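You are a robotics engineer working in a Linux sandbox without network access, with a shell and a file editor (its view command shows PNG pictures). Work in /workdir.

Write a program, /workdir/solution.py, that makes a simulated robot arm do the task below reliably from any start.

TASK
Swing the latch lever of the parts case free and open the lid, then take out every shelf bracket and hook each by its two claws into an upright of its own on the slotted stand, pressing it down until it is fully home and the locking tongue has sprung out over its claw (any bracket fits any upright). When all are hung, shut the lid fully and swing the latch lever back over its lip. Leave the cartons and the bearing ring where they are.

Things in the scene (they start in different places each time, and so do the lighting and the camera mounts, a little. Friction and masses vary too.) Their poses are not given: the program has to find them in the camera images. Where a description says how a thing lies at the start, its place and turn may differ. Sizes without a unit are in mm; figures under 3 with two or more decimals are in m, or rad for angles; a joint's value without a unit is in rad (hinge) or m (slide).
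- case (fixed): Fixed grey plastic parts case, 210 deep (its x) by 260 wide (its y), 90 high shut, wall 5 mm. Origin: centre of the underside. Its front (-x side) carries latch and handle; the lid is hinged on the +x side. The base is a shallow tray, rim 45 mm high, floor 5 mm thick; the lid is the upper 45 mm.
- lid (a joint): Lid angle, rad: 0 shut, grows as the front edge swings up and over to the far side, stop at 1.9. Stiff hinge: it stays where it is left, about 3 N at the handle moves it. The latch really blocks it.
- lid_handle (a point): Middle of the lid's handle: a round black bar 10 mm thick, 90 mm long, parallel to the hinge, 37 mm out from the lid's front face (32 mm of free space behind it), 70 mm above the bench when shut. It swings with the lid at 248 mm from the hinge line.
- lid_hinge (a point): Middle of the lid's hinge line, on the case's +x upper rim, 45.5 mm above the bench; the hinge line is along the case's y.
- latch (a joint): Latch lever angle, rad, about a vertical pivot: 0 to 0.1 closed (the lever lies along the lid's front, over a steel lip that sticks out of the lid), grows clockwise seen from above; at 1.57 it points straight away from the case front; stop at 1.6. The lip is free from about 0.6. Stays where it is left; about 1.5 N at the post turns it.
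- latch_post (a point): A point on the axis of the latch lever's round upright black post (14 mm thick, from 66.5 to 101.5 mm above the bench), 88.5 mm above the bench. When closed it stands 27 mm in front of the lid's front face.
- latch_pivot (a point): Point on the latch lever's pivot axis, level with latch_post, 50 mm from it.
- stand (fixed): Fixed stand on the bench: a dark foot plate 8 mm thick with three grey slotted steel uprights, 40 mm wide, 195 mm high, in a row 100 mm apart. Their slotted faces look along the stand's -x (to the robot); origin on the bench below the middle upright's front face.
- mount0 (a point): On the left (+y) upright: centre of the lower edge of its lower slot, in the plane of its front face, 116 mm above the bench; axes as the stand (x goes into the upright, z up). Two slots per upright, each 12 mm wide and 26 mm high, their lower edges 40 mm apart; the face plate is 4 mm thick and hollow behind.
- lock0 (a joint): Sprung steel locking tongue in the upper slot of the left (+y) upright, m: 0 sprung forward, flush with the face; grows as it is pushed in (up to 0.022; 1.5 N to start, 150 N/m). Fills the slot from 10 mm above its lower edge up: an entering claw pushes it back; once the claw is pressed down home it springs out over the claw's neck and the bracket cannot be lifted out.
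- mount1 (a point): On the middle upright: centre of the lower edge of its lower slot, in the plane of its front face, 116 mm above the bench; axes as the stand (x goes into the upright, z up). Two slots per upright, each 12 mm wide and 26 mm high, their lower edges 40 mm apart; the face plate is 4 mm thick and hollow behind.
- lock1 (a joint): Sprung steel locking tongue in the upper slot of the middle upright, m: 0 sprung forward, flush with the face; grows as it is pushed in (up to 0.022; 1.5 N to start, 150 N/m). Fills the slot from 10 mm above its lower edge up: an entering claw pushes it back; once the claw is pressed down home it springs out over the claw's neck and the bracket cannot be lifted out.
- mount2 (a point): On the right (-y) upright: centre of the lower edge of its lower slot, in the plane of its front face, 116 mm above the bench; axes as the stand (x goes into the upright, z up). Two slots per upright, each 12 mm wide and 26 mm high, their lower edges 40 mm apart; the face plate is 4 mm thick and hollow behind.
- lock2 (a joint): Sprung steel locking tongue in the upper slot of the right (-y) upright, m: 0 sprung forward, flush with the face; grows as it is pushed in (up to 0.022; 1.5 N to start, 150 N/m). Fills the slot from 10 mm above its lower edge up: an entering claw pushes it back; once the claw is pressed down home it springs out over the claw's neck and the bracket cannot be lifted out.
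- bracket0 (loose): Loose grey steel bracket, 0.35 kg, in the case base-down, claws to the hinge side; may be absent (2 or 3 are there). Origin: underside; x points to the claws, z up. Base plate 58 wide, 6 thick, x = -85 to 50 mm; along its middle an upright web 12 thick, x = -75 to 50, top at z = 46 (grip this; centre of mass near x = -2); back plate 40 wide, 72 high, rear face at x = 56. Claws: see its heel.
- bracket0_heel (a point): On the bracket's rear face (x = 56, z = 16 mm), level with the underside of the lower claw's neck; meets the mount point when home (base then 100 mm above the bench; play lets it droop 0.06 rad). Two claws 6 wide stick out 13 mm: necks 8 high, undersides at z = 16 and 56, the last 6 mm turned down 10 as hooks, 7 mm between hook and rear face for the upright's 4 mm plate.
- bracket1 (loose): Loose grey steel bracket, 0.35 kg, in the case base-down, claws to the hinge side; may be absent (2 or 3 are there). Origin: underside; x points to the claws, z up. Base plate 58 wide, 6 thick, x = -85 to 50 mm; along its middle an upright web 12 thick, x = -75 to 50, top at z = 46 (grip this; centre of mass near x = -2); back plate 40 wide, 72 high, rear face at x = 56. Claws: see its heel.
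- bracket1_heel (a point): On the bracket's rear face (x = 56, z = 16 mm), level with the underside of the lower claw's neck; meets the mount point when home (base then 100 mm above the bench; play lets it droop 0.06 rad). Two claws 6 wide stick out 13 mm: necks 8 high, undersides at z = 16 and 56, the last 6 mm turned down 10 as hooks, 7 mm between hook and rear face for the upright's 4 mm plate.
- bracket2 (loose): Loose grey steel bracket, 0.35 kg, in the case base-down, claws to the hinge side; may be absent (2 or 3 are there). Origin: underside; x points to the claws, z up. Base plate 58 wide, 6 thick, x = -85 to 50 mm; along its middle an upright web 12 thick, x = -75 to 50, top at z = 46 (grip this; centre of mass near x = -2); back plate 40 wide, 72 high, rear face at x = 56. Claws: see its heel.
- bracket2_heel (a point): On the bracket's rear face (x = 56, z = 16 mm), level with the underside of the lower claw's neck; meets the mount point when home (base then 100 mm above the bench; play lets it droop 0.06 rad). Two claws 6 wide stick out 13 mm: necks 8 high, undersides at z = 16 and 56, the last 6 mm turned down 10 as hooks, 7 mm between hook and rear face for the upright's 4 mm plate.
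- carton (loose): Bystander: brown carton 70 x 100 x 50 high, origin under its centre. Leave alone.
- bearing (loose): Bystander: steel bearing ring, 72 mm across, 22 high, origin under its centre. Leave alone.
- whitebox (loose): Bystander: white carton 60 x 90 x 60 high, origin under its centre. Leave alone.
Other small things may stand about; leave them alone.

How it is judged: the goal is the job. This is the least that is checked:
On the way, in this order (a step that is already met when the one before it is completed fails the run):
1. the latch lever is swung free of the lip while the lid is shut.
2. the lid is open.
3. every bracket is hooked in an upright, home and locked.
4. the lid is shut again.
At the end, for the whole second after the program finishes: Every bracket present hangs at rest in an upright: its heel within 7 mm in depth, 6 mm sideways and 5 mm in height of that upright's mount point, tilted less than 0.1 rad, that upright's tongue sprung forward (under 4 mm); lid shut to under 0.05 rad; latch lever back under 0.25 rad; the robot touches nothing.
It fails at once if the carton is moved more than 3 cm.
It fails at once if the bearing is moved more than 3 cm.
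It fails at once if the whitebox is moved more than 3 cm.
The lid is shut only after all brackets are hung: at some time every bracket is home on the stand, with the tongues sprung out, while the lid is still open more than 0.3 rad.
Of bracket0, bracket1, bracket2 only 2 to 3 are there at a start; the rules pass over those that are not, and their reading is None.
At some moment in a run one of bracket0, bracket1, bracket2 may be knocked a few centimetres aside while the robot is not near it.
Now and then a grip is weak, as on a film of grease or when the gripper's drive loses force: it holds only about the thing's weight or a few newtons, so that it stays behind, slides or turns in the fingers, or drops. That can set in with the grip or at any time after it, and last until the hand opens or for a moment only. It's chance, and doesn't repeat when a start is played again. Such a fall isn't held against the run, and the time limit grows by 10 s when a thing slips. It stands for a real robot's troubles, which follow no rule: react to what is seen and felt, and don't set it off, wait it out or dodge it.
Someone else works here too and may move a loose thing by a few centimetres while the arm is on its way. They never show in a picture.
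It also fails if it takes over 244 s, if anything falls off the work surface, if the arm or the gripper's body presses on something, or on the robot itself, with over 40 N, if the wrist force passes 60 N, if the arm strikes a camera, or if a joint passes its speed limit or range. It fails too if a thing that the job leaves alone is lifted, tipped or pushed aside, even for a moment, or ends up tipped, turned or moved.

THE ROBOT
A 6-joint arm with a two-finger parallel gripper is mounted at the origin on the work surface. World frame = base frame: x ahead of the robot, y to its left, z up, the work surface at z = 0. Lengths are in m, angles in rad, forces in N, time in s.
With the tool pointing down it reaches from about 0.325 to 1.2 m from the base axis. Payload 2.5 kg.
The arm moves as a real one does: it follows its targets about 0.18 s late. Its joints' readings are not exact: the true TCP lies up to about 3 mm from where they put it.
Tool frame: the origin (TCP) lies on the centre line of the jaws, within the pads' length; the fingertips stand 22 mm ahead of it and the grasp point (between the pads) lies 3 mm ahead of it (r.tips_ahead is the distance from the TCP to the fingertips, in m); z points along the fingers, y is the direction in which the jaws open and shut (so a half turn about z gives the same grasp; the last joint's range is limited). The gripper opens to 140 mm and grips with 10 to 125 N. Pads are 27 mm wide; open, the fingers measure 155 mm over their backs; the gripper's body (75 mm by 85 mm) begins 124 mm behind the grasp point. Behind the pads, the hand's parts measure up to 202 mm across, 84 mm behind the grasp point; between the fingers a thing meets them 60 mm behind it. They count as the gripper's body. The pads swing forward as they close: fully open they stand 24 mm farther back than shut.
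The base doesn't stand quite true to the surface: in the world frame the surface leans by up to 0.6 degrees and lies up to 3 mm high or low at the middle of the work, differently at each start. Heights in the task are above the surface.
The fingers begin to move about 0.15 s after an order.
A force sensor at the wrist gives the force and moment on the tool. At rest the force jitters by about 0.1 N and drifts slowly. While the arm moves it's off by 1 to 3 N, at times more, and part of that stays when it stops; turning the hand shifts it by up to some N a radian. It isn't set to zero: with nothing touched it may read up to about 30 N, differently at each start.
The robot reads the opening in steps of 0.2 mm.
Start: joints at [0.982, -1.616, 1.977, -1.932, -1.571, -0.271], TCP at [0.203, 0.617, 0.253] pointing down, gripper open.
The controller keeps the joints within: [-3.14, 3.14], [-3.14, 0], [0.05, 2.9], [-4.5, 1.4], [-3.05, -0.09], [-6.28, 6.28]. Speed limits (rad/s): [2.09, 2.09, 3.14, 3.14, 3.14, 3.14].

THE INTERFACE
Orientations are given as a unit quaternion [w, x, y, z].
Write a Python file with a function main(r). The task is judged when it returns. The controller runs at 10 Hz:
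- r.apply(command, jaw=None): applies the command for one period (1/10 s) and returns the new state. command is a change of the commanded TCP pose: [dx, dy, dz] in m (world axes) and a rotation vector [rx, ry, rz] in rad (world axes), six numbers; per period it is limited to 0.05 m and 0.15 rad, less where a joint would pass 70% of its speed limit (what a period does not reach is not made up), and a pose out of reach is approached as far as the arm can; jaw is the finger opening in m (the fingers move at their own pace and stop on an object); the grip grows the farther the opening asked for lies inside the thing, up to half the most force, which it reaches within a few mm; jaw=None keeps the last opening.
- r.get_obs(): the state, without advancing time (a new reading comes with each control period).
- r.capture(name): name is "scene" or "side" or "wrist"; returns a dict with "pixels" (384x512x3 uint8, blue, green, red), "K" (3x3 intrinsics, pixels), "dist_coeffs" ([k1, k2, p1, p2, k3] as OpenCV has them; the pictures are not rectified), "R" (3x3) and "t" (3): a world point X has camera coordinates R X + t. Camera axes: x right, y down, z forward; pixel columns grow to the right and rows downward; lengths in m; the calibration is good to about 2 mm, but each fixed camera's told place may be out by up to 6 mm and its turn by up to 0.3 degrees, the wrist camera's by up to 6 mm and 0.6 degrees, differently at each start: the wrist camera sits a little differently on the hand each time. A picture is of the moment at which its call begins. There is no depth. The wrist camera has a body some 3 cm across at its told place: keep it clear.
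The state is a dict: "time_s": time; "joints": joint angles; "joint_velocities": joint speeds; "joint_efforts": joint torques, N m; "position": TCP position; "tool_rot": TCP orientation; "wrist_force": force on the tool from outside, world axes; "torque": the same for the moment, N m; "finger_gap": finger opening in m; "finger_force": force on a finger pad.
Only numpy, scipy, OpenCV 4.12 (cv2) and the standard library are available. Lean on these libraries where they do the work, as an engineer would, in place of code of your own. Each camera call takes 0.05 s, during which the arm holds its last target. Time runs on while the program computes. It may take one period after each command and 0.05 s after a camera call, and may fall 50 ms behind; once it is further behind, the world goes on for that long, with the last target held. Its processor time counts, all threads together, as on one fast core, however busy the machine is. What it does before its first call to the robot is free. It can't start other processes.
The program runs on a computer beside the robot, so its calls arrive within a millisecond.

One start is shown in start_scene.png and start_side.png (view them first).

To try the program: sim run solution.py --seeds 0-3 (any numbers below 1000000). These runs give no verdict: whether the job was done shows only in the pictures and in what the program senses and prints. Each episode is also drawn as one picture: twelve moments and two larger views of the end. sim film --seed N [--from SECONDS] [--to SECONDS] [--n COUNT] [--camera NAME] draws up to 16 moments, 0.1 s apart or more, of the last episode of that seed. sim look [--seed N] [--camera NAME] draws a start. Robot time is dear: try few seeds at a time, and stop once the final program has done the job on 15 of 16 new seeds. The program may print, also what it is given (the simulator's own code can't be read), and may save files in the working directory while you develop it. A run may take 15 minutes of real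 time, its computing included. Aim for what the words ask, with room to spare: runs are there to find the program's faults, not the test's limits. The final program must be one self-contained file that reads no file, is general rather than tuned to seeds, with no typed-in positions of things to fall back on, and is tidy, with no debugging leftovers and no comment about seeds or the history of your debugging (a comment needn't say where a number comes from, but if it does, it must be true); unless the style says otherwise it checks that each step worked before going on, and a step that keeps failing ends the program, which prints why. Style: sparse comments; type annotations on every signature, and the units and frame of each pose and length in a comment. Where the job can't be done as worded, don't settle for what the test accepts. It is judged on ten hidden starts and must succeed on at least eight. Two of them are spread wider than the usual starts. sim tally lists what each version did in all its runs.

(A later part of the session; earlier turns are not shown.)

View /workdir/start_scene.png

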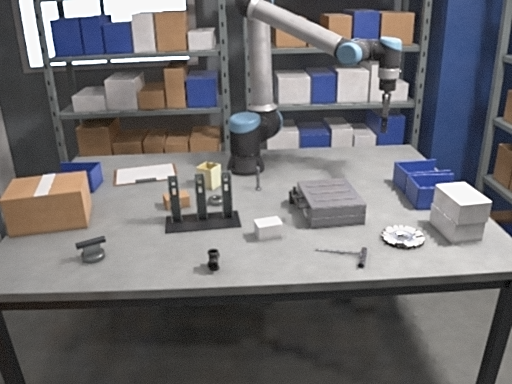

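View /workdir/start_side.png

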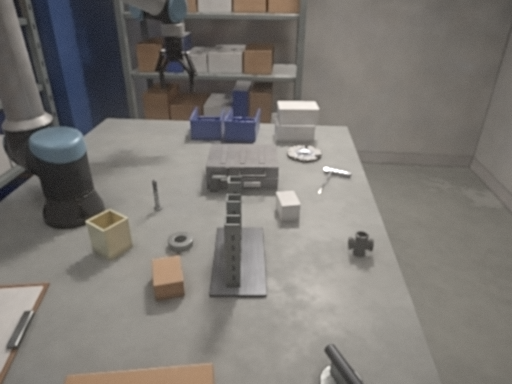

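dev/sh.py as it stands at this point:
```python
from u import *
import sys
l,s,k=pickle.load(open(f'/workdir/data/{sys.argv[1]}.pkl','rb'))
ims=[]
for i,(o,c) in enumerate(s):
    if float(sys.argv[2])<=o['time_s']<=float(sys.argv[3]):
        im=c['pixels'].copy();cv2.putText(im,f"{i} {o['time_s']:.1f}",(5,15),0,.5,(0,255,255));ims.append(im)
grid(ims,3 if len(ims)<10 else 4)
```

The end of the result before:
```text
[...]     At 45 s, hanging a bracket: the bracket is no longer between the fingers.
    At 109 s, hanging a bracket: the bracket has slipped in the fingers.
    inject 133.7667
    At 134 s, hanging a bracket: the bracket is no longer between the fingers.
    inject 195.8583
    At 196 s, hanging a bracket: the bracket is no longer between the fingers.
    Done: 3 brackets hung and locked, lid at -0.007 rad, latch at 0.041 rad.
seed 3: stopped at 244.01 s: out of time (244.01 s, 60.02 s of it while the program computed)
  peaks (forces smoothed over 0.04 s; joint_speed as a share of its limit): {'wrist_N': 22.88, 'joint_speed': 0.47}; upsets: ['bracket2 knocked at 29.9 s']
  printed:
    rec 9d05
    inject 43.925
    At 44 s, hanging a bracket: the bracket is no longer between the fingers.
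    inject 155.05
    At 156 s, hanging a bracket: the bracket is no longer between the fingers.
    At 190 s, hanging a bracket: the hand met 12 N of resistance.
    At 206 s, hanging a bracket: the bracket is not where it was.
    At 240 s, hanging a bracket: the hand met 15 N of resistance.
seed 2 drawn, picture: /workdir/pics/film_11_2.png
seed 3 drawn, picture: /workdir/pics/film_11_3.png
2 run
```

```bash
cd /workdir; for i in f3d6 9d05; do echo == $i; awk '$1>44' data/$i.txt | grep -v 'bracket 0.[0-3]' | uniq | grep -v -E 'press|track' | cut -c1-110; done; python3 dev/sh.py f3d6 45 75; mv m.png n.png; python3 dev/sh.py 9d05 45 105; mv m.png o.png; python3 dev/sh.py 9d05 156 244
```

View /workdir/n.png

View /workdir/o.png

View /workdir/m.png

```text
== f3d6
50.4 14 bracket 0.74 [ 0.4822  0.0961 -0.0001] [ 0.0078 -0.0147  0.8296]
50.4 14 bracket 0.74 [ 0.4823  0.0961 -0.0002] [ 0.0074 -0.0142  0.8301]
50.4 14 bracket 0.44 [0.4588 0.0711 0.0049] [-0.0348 -0.1171 -2.3069]
50.4 14 bracket 0.44 [0.4588 0.0711 0.0053] [-0.0352 -0.1197 -2.3067]
50.4 14 bracket 0.44 [0.5769 0.2199 0.0016] [ 0.0145  0.0268 -1.7894]
50.4 14 bracket 0.44 [0.577  0.2202 0.0015] [ 0.0142  0.0283 -1.7888]
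50.4 14 roomiest [ 0.3844  0.4294 -0.8172] 0.01898816446687942
52.9 15 bracket 0.77 [ 0.4827  0.0968 -0.0002] [ 0.0075 -0.0141  0.8236]
54.1 16 bracket 0.75 [ 0.4822  0.0959 -0.0002] [ 0.0075 -0.0141  0.8257]
58.2 16 roomiest [ 0.3862  0.4277 -0.8172] 0.05
71.0 17 bracket 0.83 [ 0.7191 -0.1482 -0.0017] [-0.0034 -0.008   1.4991]
71.0 17 bracket 0.83 [ 0.7201 -0.1482 -0.0017] [-0.0033 -0.0081  1.5171]
71.0 17 roomiest [ 0.0039  0.0078 -1.    ] 0.05
72.5 18 bracket 0.72 [ 0.7193 -0.1503 -0.0017] [-0.0033 -0.0081  1.4897]
72.5 18 bracket 0.72 [ 0.7193 -0.1503 -0.0017] [-0.0033 -0.0081  1.4892]
72.5 18 bracket 0.44 [ 0.7075 -0.1492 -0.0017] [-0.0033 -0.0081  1.4287]
73.7 19 bracket 0.72 [ 0.7199 -0.1508 -0.0017] [-0.0035 -0.008   1.5121]
77.6 19 roomiest [ 0.0039  0.0078 -1.    ] 0.05
79.2 20 grip 0.78 [-0.3949  0.0117 -1.5071] 0.008 63 px [-0.5  0.4  0.2]
83.1 21 grip 0.61 [0.0706 0.045  0.6715] -0.012 63 px [ 1.2 -0.2 -0.9]
83.1 21 stand 0.86 [-1.1168 -0.3772  0.5423]
94.6 22 bracket 0.61 [ 0.4453 -0.2445  0.0942] [ 0.0123 -0.0521 -0.1689]
94.6 22 hanging [ 0.0214  0.6809 -0.02  ] [ 0.0034 -0.0496  0.004 ]
97.6 23 bracket 0.75 [0.4585 0.2972 0.005 ] [-0.0029 -0.0082  1.3855]
97.6 23 bracket 0.76 [0.5958 0.3045 0.005 ] [-0.0028 -0.0082  1.3731]
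97.6 23 bracket 0.45 [0.438  0.3006 0.005 ] [-0.0031 -0.0081  1.406 ]
97.6 23 brackets_in_case [ 0.0299 -0.0534  0.0046] [0.0041 0.0817 0.0052]
97.6 23 roomiest [ 0.0044  0.0075 -1.    ] 0.03020512326447154
99.2 24 bracket 0.79 [0.5965 0.3031 0.005 ] [-0.0027 -0.0083  1.3571]
99.2 24 bracket 0.78 [0.597  0.3031 0.005 ] [-0.0028 -0.0083  1.3712]
99.2 24 bracket 0.45 [0.601  0.3229 0.005 ] [-0.0026 -0.0083  1.3836]
99.2 24 bracket 0.43 [0.6073 0.3626 0.005 ] [-0.0026 -0.0083  1.4067]
100.3 25 bracket 0.68 [0.5966 0.3028 0.005 ] [-0.0027 -0.0083  1.3558]
100.3 25 bracket 0.47 [0.6012 0.3224 0.005 ] [-0.0026 -0.0083  1.3834]
100.3 25 bracket 0.43 [0.6084 0.3559 0.005 ] [-0.0024 -0.0084  1.3483]
104.2 25 roomiest [ 0.0044  0.0075 -1.    ] 0.05
105.7 26 grip 0.77 [ 0.1691  0.0108 -0.4215] 0.004 34 px [-0.8 -0.2 -0. ]
109.3 27 grip 0.64 [ 0.7904  0.0135 -2.391 ] -0.02 68 px [-0.1 -1.7 -4.6]
121.2 28 bracket 0.71 [ 0.5204 -0.4098 -0.0041] [ 0.0083 -0.0041  0.0191]
121.2 28 bracket 0.71 [ 0.5202 -0.4098 -0.0041] [ 0.0084 -0.0039  0.0196]
121.2 28 bracket 0.42 [ 0.5199 -0.4209 -0.0041] [ 0.0084 -0.004  -0.0005]
121.2 28 roomiest [ 0.004   0.0084 -1.    ] 0.05
122.0 29 bracket 0.69 [ 0.5208 -0.4095 -0.0041] [ 0.0083 -0.0041  0.0158]
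123.1 30 bracket 0.71 [ 0.5201 -0.4099 -0.0041] [ 0.0083 -0.0042  0.022 ]
127.0 30 roomiest [ 0.004   0.0084 -1.    ] 0.05
128.6 31 grip 0.6 [0.132  0.0231 1.04  ] -0.009 61 px [ 1.  -0.2 -0.4]
131.9 32 grip 0.59 [0.4055 0.0549 1.4777] -0.007 61 px [ 0.4 -0.5 -0.2]
131.9 32 stand 0.81 [ 0.9155 -0.1749 -0.5394]
135.9 33 hanging None
139.5 35 bracket 0.55 [ 0.4374 -0.1466  0.0163] [ 0.1183  0.0918 -0.01  ]
139.5 35 bracket 0.71 [ 0.4378 -0.1466  0.0159] [ 0.1184  0.1444 -0.0052]
139.5 35 bracket 0.51 [ 0.4043 -0.1465  0.0211] [-0.1175 -0.2131 -3.1398]
139.5 35 bracket 0.51 [ 0.4041 -0.1465  0.0215] [-0.1181 -0.2178 -3.1391]
139.5 35 bracket 0.48 [ 0.4242 -0.1466  0.0184] [-0.1131 -0.0129  3.1333]
139.5 35 bracket 0.48 [ 0.4242 -0.1466  0.0187] [-0.1136 -0.0149  3.1335]
139.5 35 roomiest [ 0.1565  0.112  -0.9813] 0.004108332528312294
141.5 36 bracket 0.65 [ 0.4377 -0.1476  0.0158] [ 0.1184  0.1444 -0.0053]
143.0 37 bracket 0.58 [ 0.4373 -0.1481  0.0158] [ 0.119   0.1439 -0.0013]
147.1 37 roomiest [ 0.1566  0.1132 -0.9812] 2.835661717206714e-05
160.0 38 bracket 0.74 [ 0.7201 -0.1489 -0.0016] [-0.0036 -0.0093  1.5081]
160.0 38 bracket 0.74 [ 0.7201 -0.1489 -0.0017] [-0.0036 -0.0093  1.5081]
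160.0 38 bracket 0.47 [ 0.7084 -0.148  -0.0016] [-0.0034 -0.0094  1.4514]
160.0 38 roomiest [ 0.0042  0.009  -1.    ] 0.05
161.3 39 bracket 0.74 [ 0.7199 -0.1499 -0.0017] [-0.0035 -0.0093  1.4962]
161.3 39 bracket 0.74 [ 0.72   -0.1499 -0.0016] [-0.0035 -0.0093  1.4973]
162.4 40 bracket 0.72 [ 0.7197 -0.1504 -0.0017] [-0.0037 -0.0093  1.5099]
166.3 40 roomiest [ 0.0042  0.009  -1.    ] 0.05
167.9 41 grip 0.77 [-0.4189  0.0553 -0.8248] 0.004 61 px [0.1 0.5 0.3]
171.7 42 grip 0.66 [-0.0398  0.0394  1.2507] -0.007 61 px [1.1 0.1 0.1]
171.7 42 stand 0.81 [-0.0272  0.0695 -0.0059]
183.4 43 bracket 0.71 [ 0.4632 -0.1464  0.0945] [ 0.0135 -0.0571 -0.1686]
183.4 43 hanging [-0.0859  0.632   0.2548] [ 0.0035 -0.0545  0.0039]
186.2 44 bracket 0.75 [0.4584 0.2972 0.005 ] [-0.0029 -0.0082  1.3851]
186.2 44 bracket 0.45 [0.4381 0.3005 0.005 ] [-0.0028 -0.0082  1.4055]
186.2 44 bracket 0.4 [0.4646 0.3302 0.005 ] [-0.0026 -0.0083  1.3827]
186.2 44 brackets_in_case [0.0041 0.0817 0.0052]
186.2 44 roomiest [ 0.0044  0.0075 -1.    ] 0.05
187.8 45 bracket 0.75 [0.46   0.2971 0.005 ] [-0.0029 -0.0082  1.3844]
187.8 45 bracket 0.77 [0.4605 0.2972 0.005 ] [-0.003  -0.0082  1.3992]
187.8 45 bracket 0.44 [0.4476 0.2997 0.005 ] [-0.0032 -0.0081  1.3261]
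189.0 46 bracket 0.72 [0.4602 0.2969 0.005 ] [-0.0029 -0.0082  1.3865]
189.0 46 bracket 0.45 [0.4673 0.3351 0.005 ] [-0.0029 -0.0082  1.3845]
189.0 46 bracket 0.44 [0.4478 0.2995 0.005 ] [-0.0032 -0.0081  1.3362]
193.0 46 roomiest [ 0.0044  0.0075 -1.    ] 0.05
194.5 47 grip 0.84 [ 0.0569  0.0423 -0.6569] 0.003 61 px [-0.6 -0.1 -0.2]
198.0 48 hanging None
201.6 50 bracket 0.7 [0.4547 0.0281 0.0002] [ 0.0079 -0.0259  0.1472]
201.6 50 bracket 0.69 [0.4548 0.0281 0.0002] [ 0.0081 -0.0275  0.1468]
201.6 50 bracket 0.5 [ 0.4658 -0.1466  0.0882] [ 0.0049 -0.1702 -0.1395]
201.6 50 bracket 0.55 [ 0.4642 -0.1454  0.0928] [-0.0001 -0.1271 -0.1521]
201.6 50 roomiest [ 0.026   0.012  -0.9996] 0.029218848590552318
203.7 51 bracket 0.47 [0.4558 0.0268 0.0002] [ 0.0081 -0.0275  0.1454]
203.7 51 bracket 0.48 [0.4558 0.0267 0.0002] [ 0.008  -0.0275  0.1499]
205.0 52 bracket 0.54 [0.4558 0.0264 0.0002] [ 0.008  -0.0275  0.1496]
209.0 52 roomiest [ 0.026   0.012  -0.9996] 0.03603947101054283
210.6 53 grip 0.6 [-1.2081 -0.0083 -2.787 ] 0.012 61 px [0.2 1.4 0.5]
212.5 54 grip 0.59 [-0.6821  0.0386 -0.8654] 0.01 61 px [-0.   0.9  1.2]
212.5 54 stand 0.78 [ 0.9949 -0.5567 -0.3147]
223.2 55 bracket 0.67 [ 0.4814 -0.0486  0.0952] [ 0.01   -0.0549 -0.1697]
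223.2 55 hanging [0.1363 0.7067 0.1426] [-0.0001 -0.0524  0.0023]
223.2 55 roomiest [ 0.0039  0.0078 -1.    ] 0.05
237.8 56 _joint_angle lid -0.007
237.8 56 roomiest [ 0.0039  0.0078 -1.    ] 0.05
246.1 57 _joint_angle latch 0.041
== 9d05
49.5 14 bracket 0.47 [0.5136 0.1575 0.0032] [ 0.0316  0.021  -3.1142]
49.5 14 bracket 0.44 [0.5137 0.1581 0.0026] [ 0.0104  0.0181 -3.0908]
49.5 14 bracket 0.42 [0.5045 0.1093 0.032 ] [ 0.1036 -0.0304  3.1258]
49.5 14 bracket 0.45 [0.4501 0.2213 0.0252] [ 1.6934 -0.0987  1.5743]
49.5 14 bracket 0.46 [0.4501 0.2218 0.0244] [ 1.694  -0.1095  1.574 ]
49.5 14 bracket 0.67 [0.5357 0.1193 0.0455] [-1.5699  0.3289  0.1143]
49.5 14 bracket 0.67 [0.5357 0.1192 0.0457] [-1.5697  0.3306  0.1147]
49.5 14 bracket 0.54 [0.5038 0.1281 0.0432] [-1.7084 -0.0124 -3.1076]
49.5 14 bracket 0.49 [0.504  0.1281 0.0442] [-1.7211 -0.0062 -3.1078]
49.5 14 roomiest [-0.3226 -0.036  -0.9458] 0.05
52.9 15 bracket 0.64 [0.5342 0.1191 0.0424] [-1.5697  0.3146  0.1146]
54.0 16 bracket 0.63 [0.5343 0.1191 0.0422] [-1.5697  0.3241  0.1146]
57.9 16 roomiest [-0.3165 -0.0353 -0.9479] 0.05
77.4 18 bracket 0.63 [ 0.3813  0.4251 -0.0037] [ 0.0244 -0.017   0.0385]
77.4 18 bracket 0.63 [ 0.3813  0.4251 -0.0038] [ 0.0244 -0.017   0.0385]
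77.4 18 bracket 0.43 [ 0.3569  0.4241 -0.0038] [-0.0248 -0.0293 -3.0952]
77.4 18 bracket 0.42 [ 0.3569  0.4241 -0.0039] [-0.0248 -0.0278 -3.0953]
77.4 18 bracket 0.42 [0.3535 0.4472 0.0104] [-1.5534  0.1616 -3.1113]
77.4 18 bracket 0.42 [ 0.3778  0.4252 -0.0055] [0.0241 0.1407 0.0632]
77.4 18 bracket 0.4 [ 0.348   0.4232 -0.0001] [-0.0289 -0.1695 -3.0789]
77.4 18 bracket 0.4 [ 0.3482  0.4234 -0.0011] [-0.0292 -0.1631 -3.0797]
77.4 18 bracket 0.61 [0.38   0.4244 0.0019] [ 0.0503 -0.0069  0.0339]
77.4 18 bracket 0.63 [ 0.3813  0.4251 -0.0037] [ 0.0249 -0.0173  0.0385]
77.4 18 bracket 0.47 [0.4803 0.2035 0.0303] [0.0059 0.0205 1.5508]
77.4 18 bracket 0.44 [0.4826 0.2036 0.0231] [0.0012 0.0016 1.5542]
77.4 18 bracket 0.4 [0.4985 0.2183 0.0575] [-1.8546 -0.2141  1.62  ]
77.4 18 roomiest [ 0.0163  0.0255 -0.9995] 0.02921848842514047
88.7 19 bracket 0.62 [ 0.3829  0.4246 -0.0036] [ 0.0248 -0.0174  0.0427]
88.7 19 bracket 0.62 [ 0.3829  0.4244 -0.0036] [ 0.0253 -0.0167  0.0448]
89.9 20 bracket 0.59 [ 0.383   0.4248 -0.0036] [ 0.0252 -0.0167  0.0464]
93.9 20 roomiest [ 0.0155  0.026  -0.9995] 0.05
110.3 21 bracket 0.57 [ 0.4605  0.4703 -0.002 ] [ 0.0028  0.0074 -2.1328]
110.3 21 bracket 0.58 [ 0.4617  0.4698 -0.002 ] [ 0.0027  0.0075 -2.1498]
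110.3 21 roomiest [ 0.0063  0.0048 -1.    ] 0.028373120498094387
114.2 22 bracket 0.61 [ 0.4619  0.4698 -0.002 ] [ 0.0027  0.0074 -2.1472]
115.3 23 bracket 0.68 [ 0.4619  0.4701 -0.002 ] [ 0.0027  0.0074 -2.142 ]
119.1 23 roomiest [ 0.0063  0.0048 -1.    ] 0.05
120.7 24 grip 0.74 [-0.6601 -0.0244 -1.9963] 0.005 61 px [ 0.3  0.7 -0.3]
126.4 25 grip 0.75 [-0.6694 -0.0719 -2.3918] 0.01 61 px [-0.4  0.8  0.1]
126.4 25 stand 0.85 [ 0.2867 -0.1563  0.7278]
138.0 26 bracket 0.73 [ 0.4781 -0.2973  0.0924] [ 0.0105 -0.0502 -0.1641]
138.0 26 hanging [-0.3207 -0.0663 -0.3079] [ 0.0045 -0.0448 -0.0158]
141.6 27 bracket 0.74 [0.4999 0.1982 0.0027] [-0.0064 -0.0047  1.5512]
141.6 27 bracket 0.44 [0.4887 0.1987 0.0027] [-0.0064 -0.0047  1.5583]
141.6 27 brackets_in_case [0.0165 0.0794 0.0054]
141.6 27 roomiest [ 0.0064  0.0046 -1.    ] 0.04481294596915911
143.3 28 bracket 0.74 [0.5011 0.1978 0.0027] [-0.0064 -0.0046  1.5669]
143.3 28 bracket 0.54 [0.5012 0.2295 0.0027] [-0.0061 -0.005   1.5693]
144.7 29 bracket 0.68 [0.5014 0.1974 0.0027] [-0.0064 -0.0046  1.5638]
144.7 29 bracket 0.42 [0.4737 0.2286 0.0027] [-0.0064 -0.0046  1.6   ]
144.7 29 bracket 0.46 [0.5021 0.2297 0.0028] [-0.0065 -0.0046  1.5448]
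148.7 29 roomiest [ 0.0064  0.0046 -1.    ] 0.05
150.2 30 grip 0.75 [ 0.1637  0.014  -1.4623] -0.001 61 px [-0.6 -0.4 -1.3]
153.2 31 grip 0.75 [ 0.1622 -0.0268 -1.3561] 0.0 61 px [-0.7 -0.4 -1.1]
153.2 31 stand 0.8 [ 0.0032 -0.3152 -0.3038]
157.2 32 hanging None
160.8 34 bracket 0.55 [ 0.4618 -0.2323  0.0056] [ 0.119  -0.0133 -0.4206]
160.8 34 bracket 0.55 [ 0.4617 -0.2323  0.0053] [ 0.1197 -0.0131 -0.4248]
160.8 34 bracket 0.55 [ 0.47   -0.2192 -0.0111] [-0.0802 -0.0526 -0.4346]
160.8 34 bracket 0.55 [ 0.4699 -0.2192 -0.0114] [-0.081  -0.0519 -0.435 ]
160.8 34 bracket 0.46 [ 0.4385 -0.223   0.0105] [-0.107  -0.0916  2.7466]
160.8 34 bracket 0.46 [ 0.4384 -0.2231  0.0113] [-0.111  -0.0971  2.7467]
160.8 34 bracket 0.51 [ 0.4775 -0.1988  0.0312] [ 1.7402 -0.0763 -0.435 ]
160.8 34 bracket 0.51 [ 0.4775 -0.1988  0.0313] [ 1.7407 -0.0788 -0.435 ]
160.8 34 bracket 0.45 [ 0.5354 -0.2246  0.0234] [ 1.6806  0.1162 -2.162 ]
160.8 34 bracket 0.51 [ 0.4638 -0.2309  0.0226] [ 0.014   0.1302 -0.4387]
160.8 34 bracket 0.5 [ 0.4639 -0.2309  0.024 ] [ 0.0072  0.1265 -0.4381]
160.8 34 bracket 0.4 [ 0.4653 -0.2987  0.0844] [-0.0441  0.0738 -0.1689]
160.8 34 bracket 0.44 [ 0.4716 -0.2161  0.0178] [-0.0344  0.1319 -0.4468]
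160.8 34 bracket 0.47 [ 0.474  -0.2169  0.0208] [-0.0306  0.0794 -0.4438]
160.8 34 bracket 0.46 [ 0.4376 -0.2184  0.0238] [-0.0141  0.0642  2.7067]
160.8 34 bracket 0.46 [ 0.4374 -0.2184  0.0248] [-0.0113  0.038   2.7074]
160.8 34 bracket 0.48 [ 0.4779 -0.2393  0.0123] [-0.0246 -0.3111 -0.3727]
160.8 34 bracket 0.49 [ 0.4782 -0.2397  0.0092] [-0.0322 -0.3133 -0.3717]
160.8 34 bracket 0.46 [ 0.4756 -0.2176  0.0247] [-0.0336 -0.2365 -0.4285]
160.8 34 bracket 0.53 [ 0.4768 -0.2181  0.025 ] [-0.0321 -0.2078 -0.4289]
160.8 34 bracket 0.49 [ 0.4375 -0.2186  0.0165] [-0.0411 -0.2172  2.6974]
160.8 34 bracket 0.49 [ 0.4375 -0.2186  0.0164] [-0.0437 -0.2179  2.6987]
160.8 34 bracket 0.41 [ 0.4778 -0.2202  0.0068] [ 0.7028 -0.1187 -0.4307]
160.8 34 bracket 0.54 [ 0.4586 -0.2386  0.0201] [-0.5085 -0.0158 -0.4342]
160.8 34 bracket 0.54 [ 0.4585 -0.2386  0.0202] [-0.5101 -0.0158 -0.4336]
160.8 34 bracket 0.49 [ 0.4646 -0.2365  0.0436] [ 0.0834 -0.0745 -0.5148]
160.8 34 bracket 0.45 [ 0.4644 -0.2356  0.0507] [ 0.1709 -0.0761 -0.4413]
160.8 34 bracket 0.43 [ 0.4775 -0.2115  0.0405] [-0.0274 -0.0258 -0.4338]
160.8 34 bracket 0.44 [ 0.4774 -0.2113  0.0397] [-0.0271 -0.0307 -0.4323]
160.8 34 bracket 0.63 [ 0.4784 -0.298   0.0897] [ 0.0093 -0.0666 -0.1425]
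160.8 34 bracket 0.75 [ 0.4784 -0.2981  0.0904] [ 0.0047 -0.0695 -0.1421]
160.8 34 bracket 0.48 [ 0.4777 -0.1987  0.0269] [ 1.5484 -0.0584 -0.4352]
160.8 34 bracket 0.49 [ 0.4777 -0.1987  0.027 ] [ 1.5479 -0.0702 -0.4358]
160.8 34 bracket 0.46 [ 0.5154 -0.122   0.0184] [1.5225 0.3649 1.3875]
160.8 34 bracket 0.49 [ 0.5161 -0.1185  0.0105] [1.5291 0.3422 1.3883]
160.8 34 bracket 0.49 [ 0.4777 -0.1988  0.0274] [ 1.5472 -0.0798 -0.4362]
160.8 34 bracket 0.49 [ 0.4777 -0.1987  0.0271] [ 1.5479 -0.0716 -0.4358]
160.8 34 bracket 0.5 [ 0.462  -0.3278  0.0344] [-1.5146  0.1844 -0.2517]
173.8 36 bracket 0.49 [ 0.4578 -0.2366 -0.0038] [-0.0664 -0.0309 -0.4343]
173.8 36 bracket 0.49 [ 0.4578 -0.2366 -0.0038] [-0.0671 -0.0316 -0.4343]
173.8 36 bracket 0.54 [ 0.4712 -0.2179  0.0154] [-0.0562  0.0069 -0.4396]
173.8 36 bracket 0.55 [ 0.4712 -0.2177  0.0168] [-0.0549  0.011  -0.4401]
173.8 36 bracket 0.42 [ 0.445  -0.2058  0.0143] [ 0.0569 -0.0225  2.701 ]
173.8 36 bracket 0.42 [ 0.445  -0.2056  0.0155] [ 0.056  -0.0276  2.7001]
173.8 36 bracket 0.51 [ 0.479  -0.201   0.0287] [ 1.7244  0.0708 -0.4393]
173.8 36 bracket 0.5 [ 0.4791 -0.2009  0.0291] [ 1.7246  0.0743 -0.4396]
173.8 36 bracket 0.43 [ 0.461  -0.2304  0.0509] [-0.0465  0.1703 -0.4532]
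173.8 36 bracket 0.49 [ 0.4716 -0.2182  0.0131] [-0.053   0.1355 -0.4534]
173.8 36 bracket 0.5 [ 0.4717 -0.2183  0.0128] [-0.0538  0.1324 -0.4539]
173.8 36 bracket 0.4 [ 0.4354 -0.2246  0.0294] [-0.0168  0.2657  2.7118]
173.8 36 bracket 0.4 [ 0.4352 -0.2245  0.0288] [-0.0205  0.2528  2.7115]
173.8 36 bracket 0.42 [ 0.473  -0.2426  0.0234] [-0.0918 -0.3013 -0.4257]
173.8 36 bracket 0.42 [ 0.4723 -0.2424  0.0273] [-0.0907 -0.2989 -0.433 ]
173.8 36 bracket 0.48 [ 0.4715 -0.218   0.0166] [-0.059  -0.1932 -0.4274]
173.8 36 bracket 0.48 [ 0.4714 -0.2181  0.0159] [-0.0603 -0.1915 -0.4282]
173.8 36 bracket 0.55 [ 0.4627 -0.2441  0.0167] [-0.7329  0.0038 -0.4324]
173.8 36 bracket 0.55 [ 0.4626 -0.2446  0.0152] [-0.757   0.0006 -0.4345]
173.8 36 bracket 0.52 [ 0.4697 -0.218   0.0204] [-0.4602  0.0105 -0.4376]
173.8 36 bracket 0.5 [ 0.4689 -0.2175  0.0223] [-0.4599  0.0126 -0.4381]
173.8 36 bracket 0.46 [ 0.4639 -0.2373  0.0425] [ 0.0582 -0.0455 -0.509 ]
173.8 36 bracket 0.48 [ 0.464  -0.2365  0.0396] [ 0.0866 -0.0471 -0.5094]
173.8 36 bracket 0.55 [ 0.4712 -0.2174  0.0188] [-0.0511  0.0143 -0.4401]
173.8 36 bracket 0.55 [ 0.4712 -0.2177  0.0169] [-0.0545  0.0114 -0.4401]
173.8 36 bracket 0.56 [ 0.4768 -0.1997  0.0325] [ 1.7246 -0.1029 -0.4274]
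173.8 36 bracket 0.55 [ 0.4768 -0.1999  0.0309] [ 1.7234 -0.0791 -0.4297]
173.8 36 bracket 0.41 [ 0.4487 -0.248   0.0325] [-1.3644  0.1488 -0.4853]
173.8 36 bracket 0.44 [ 0.4491 -0.2485  0.0293] [-1.3435  0.1098 -0.4747]
173.8 36 roomiest [ 0.3961 -0.0218 -0.9179] 0.013693724517691144
185.7 37 bracket 0.47 [ 0.4788 -0.1996  0.0292] [ 1.7233 -0.075  -0.4291]
187.1 38 bracket 0.53 [ 0.4802 -0.1998  0.0265] [ 1.7233 -0.0729 -0.4287]
191.1 39 hanging None
194.8 41 bracket 0.48 [ 0.4662 -0.2151 -0.0086] [-0.0696  0.0094 -0.4392]
194.8 41 bracket 0.46 [ 0.4654 -0.2149 -0.0096] [-0.0718  0.026  -0.4394]
194.8 41 bracket 0.55 [ 0.4684 -0.2354 -0.0028] [ 0.095  -0.0736 -0.4714]
194.8 41 bracket 0.52 [ 0.4705 -0.2378  0.0173] [ 0.1401 -0.1639 -0.4482]
194.8 41 bracket 0.4 [ 0.4473 -0.2063 -0.0076] [ 0.0709 -0.0356  2.7042]
194.8 41 bracket 0.4 [ 0.4473 -0.2063 -0.0079] [ 0.0717 -0.0365  2.704 ]
194.8 41 bracket 0.43 [ 0.4394 -0.2244  0.0154] [ 0.0382 -0.0459  2.7102]
194.8 41 bracket 0.44 [ 0.4393 -0.2244  0.0161] [ 0.0403 -0.0482  2.7102]
194.8 41 bracket 0.43 [ 0.4789 -0.199   0.0298] [ 1.7382 -0.0807 -0.4341]
194.8 41 bracket 0.43 [ 0.4789 -0.199   0.0299] [ 1.7385 -0.0828 -0.4342]
194.8 41 bracket 0.43 [ 0.5163 -0.1564  0.0035] [ 1.7468 -0.0623 -1.7389]
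194.8 41 bracket 0.46 [ 0.4568 -0.2358  0.0218] [ 0.0825  0.0969 -0.5597]
194.8 41 bracket 0.47 [ 0.4582 -0.2342  0.0219] [ 0.1247  0.0865 -0.5465]
194.8 41 bracket 0.44 [ 0.4687 -0.2134  0.0244] [-0.0104  0.0613 -0.4357]
194.8 41 bracket 0.44 [ 0.4688 -0.2135  0.0254] [-0.0116  0.0529 -0.4356]
194.8 41 bracket 0.46 [ 0.4406 -0.2176  0.0225] [-0.0921  0.1461  2.7087]
194.8 41 bracket 0.46 [ 0.4405 -0.2176  0.0226] [-0.0927  0.1412  2.7087]
194.8 41 bracket 0.48 [ 0.4481 -0.2035  0.019 ] [0.0033 0.1758 2.7034]
194.8 41 bracket 0.45 [ 0.4482 -0.2036  0.0189] [0.0035 0.1725 2.7037]
194.8 41 bracket 0.55 [ 0.4741 -0.2151  0.0215] [ 0.013  -0.2317 -0.4432]
194.8 41 bracket 0.53 [ 0.4736 -0.2153  0.0237] [ 0.0023 -0.2159 -0.4422]
194.8 41 bracket 0.55 [ 0.4666 -0.2295  0.0268] [ 0.0984 -0.2378 -0.4328]
194.8 41 bracket 0.55 [ 0.4665 -0.2295  0.0271] [ 0.0977 -0.2375 -0.4328]
194.8 41 bracket 0.45 [ 0.4782 -0.2135 -0.0047] [ 0.6599 -0.0457 -0.433 ]
194.8 41 bracket 0.45 [ 0.4783 -0.2135 -0.0053] [ 0.6618 -0.0443 -0.4325]
194.8 41 bracket 0.44 [ 0.472  -0.2181  0.0142] [-0.468  -0.0248 -0.4281]
194.8 41 bracket 0.44 [ 0.4718 -0.218   0.0138] [-0.4676 -0.0401 -0.4286]
194.8 41 bracket 0.44 [ 0.4674 -0.2425  0.0178] [-0.5146 -0.0903 -0.4304]
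194.8 41 bracket 0.51 [ 0.4678 -0.2428  0.0216] [-0.5135 -0.1672 -0.4337]
194.8 41 bracket 0.48 [ 0.4563 -0.2337  0.0363] [ 0.0288  0.     -0.4601]
194.8 41 bracket 0.48 [ 0.4591 -0.2333  0.0218] [ 0.0768 -0.0026 -0.4365]
194.8 41 bracket 0.43 [ 0.4485 -0.2054  0.014 ] [0.169  0.0439 2.7099]
194.8 41 bracket 0.42 [ 0.4485 -0.2055  0.0128] [0.1738 0.0399 2.7114]
194.8 41 bracket 0.45 [ 0.471  -0.2151  0.0262] [-0.164  -0.0603 -0.4294]
194.8 41 bracket 0.5 [ 0.4724 -0.2165  0.0141] [-0.1742 -0.0768 -0.4322]
194.8 41 bracket 0.4 [ 0.4788 -0.1974  0.0209] [ 1.5703  0.1167 -0.4172]
194.8 41 bracket 0.41 [ 0.4792 -0.1974  0.0199] [ 1.5725  0.0953 -0.4207]
194.8 41 bracket 0.41 [ 0.4999 -0.2769  0.0358] [ 1.5863  0.3885 -0.236 ]
194.8 41 bracket 0.44 [ 0.5015 -0.2761  0.0372] [ 1.6136  0.3507 -0.225 ]
194.8 41 bracket 0.46 [ 0.4788 -0.1985  0.0294] [ 1.5507 -0.0903 -0.437 ]
194.8 41 bracket 0.46 [ 0.4787 -0.1985  0.0292] [ 1.5514 -0.0803 -0.4356]
194.8 41 bracket 0.4 [ 0.4576 -0.1889  0.0284] [-1.5476  0.0858  2.706 ]
194.8 41 bracket 0.41 [ 0.505  -0.1585  0.0162] [-1.4391 -0.373  -1.816 ]
194.8 41 roomiest [ 0.5029 -0.1297 -0.8546] 0.024066331824377712
211.8 44 bracket 0.44 [ 0.225  -0.2054  0.0548] [-1.6985  0.0617  1.0458]
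211.8 44 bracket 0.46 [ 0.4497 -0.235   0.0202] [ 0.1114  0.1022 -0.5913]
211.8 44 bracket 0.48 [ 0.4507 -0.235   0.0197] [ 0.1265  0.0832 -0.5961]
211.8 44 bracket 0.41 [ 0.4377 -0.296   0.031 ] [-0.0249  0.0467 -0.2627]
211.8 44 bracket 0.41 [ 0.3791 -0.2197  0.0411] [1.3996 0.5333 1.0791]
211.8 44 bracket 0.43 [ 0.3803 -0.2184  0.0296] [1.4117 0.5434 1.0715]
211.8 44 bracket 0.4 [ 0.4116 -0.256   0.0333] [-1.5321  0.049   2.8979]
225.4 46 bracket 0.54 [ 0.4584 -0.2345 -0.008 ] [ 0.0015 -0.0316 -0.4332]
225.4 46 bracket 0.54 [ 0.4585 -0.2346 -0.0085] [ 0.002  -0.031  -0.4332]
225.4 46 bracket 0.46 [ 0.4686 -0.2142  0.019 ] [-0.0067 -0.1331 -0.4373]
225.4 46 bracket 0.47 [ 0.4692 -0.2144  0.0217] [-0.0045 -0.162  -0.4359]
225.4 46 bracket 0.6 [ 0.4784 -0.2001  0.0282] [ 1.715  -0.075  -0.4336]
225.4 46 bracket 0.6 [ 0.4784 -0.2001  0.0282] [ 1.7149 -0.0764 -0.4338]
225.4 46 bracket 0.44 [ 0.4378 -0.225   0.0217] [-0.0134  0.3423  2.7083]
225.4 46 bracket 0.44 [ 0.4376 -0.2249  0.0255] [-0.0156  0.3584  2.7088]
225.4 46 bracket 0.45 [ 0.4483 -0.2047  0.0179] [0.0073 0.2469 2.7066]
225.4 46 bracket 0.45 [ 0.4483 -0.2047  0.0178] [0.0073 0.2462 2.7065]
225.4 46 bracket 0.46 [ 0.4676 -0.2151  0.0214] [-0.1728 -0.2241 -0.4306]
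225.4 46 bracket 0.46 [ 0.4677 -0.2152  0.0206] [-0.176  -0.2209 -0.4302]
225.4 46 bracket 0.48 [ 0.4567 -0.2337  0.0336] [ 0.0167 -0.3062 -0.4344]
225.4 46 bracket 0.5 [ 0.4529 -0.2318  0.0483] [ 0.0199 -0.3475 -0.4346]
225.4 46 bracket 0.43 [ 0.4718 -0.2202  0.0171] [-0.4873 -0.1644 -0.3987]
225.4 46 bracket 0.43 [ 0.4723 -0.2202  0.0167] [-0.4838 -0.1785 -0.4017]
225.4 46 bracket 0.4 [ 0.4317 -0.2219  0.0523] [-0.0242  0.0083  2.7086]
225.4 46 bracket 0.46 [ 0.4523 -0.2314  0.0533] [ 0.0237 -0.0814 -0.4341]
225.4 46 bracket 0.46 [ 0.4523 -0.2314  0.0538] [ 0.0236 -0.0859 -0.4343]
225.4 46 bracket 0.45 [ 0.4729 -0.2168  0.0287] [-0.1465 -0.1212 -0.4315]
225.4 46 bracket 0.44 [ 0.4743 -0.2179  0.0251] [-0.1612 -0.1326 -0.4324]
225.4 46 bracket 0.61 [ 0.4784 -0.2     0.0286] [ 1.7145 -0.0684 -0.4333]
225.4 46 bracket 0.6 [ 0.4784 -0.2001  0.0282] [ 1.715  -0.0762 -0.4339]
225.4 46 bracket 0.59 [ 0.5028 -0.2786  0.0447] [ 1.3672  0.3064 -0.1156]
225.4 46 bracket 0.49 [ 0.4966 -0.2809  0.0436] [ 1.3527  0.3208 -0.078 ]
225.4 46 bracket 0.46 [ 0.4517 -0.1876  0.0326] [-1.7327 -0.039   2.7112]
225.4 46 bracket 0.45 [ 0.4518 -0.1875  0.0327] [-1.7368 -0.0294  2.7107]
225.4 46 bracket 0.43 [ 0.4619 -0.2741  0.0457] [-1.452  -0.3845  3.0133]
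225.4 46 bracket 0.46 [ 0.4656 -0.2781  0.0508] [-1.3995 -0.3484  3.0586]
225.4 46 roomiest [ 0.3904 -0.0296 -0.9202] 0.013420086417965672
236.4 47 bracket 0.4 [ 0.4786 -0.2007  0.0314] [ 1.715  -0.0812 -0.4346]
236.4 47 bracket 0.46 [ 0.4821 -0.2001  0.024 ] [ 1.7151 -0.0881 -0.4356]
237.8 48 bracket 0.59 [ 0.4824 -0.2003  0.0242] [ 1.7151 -0.0908 -0.436 ]
241.5 49 hanging None
```

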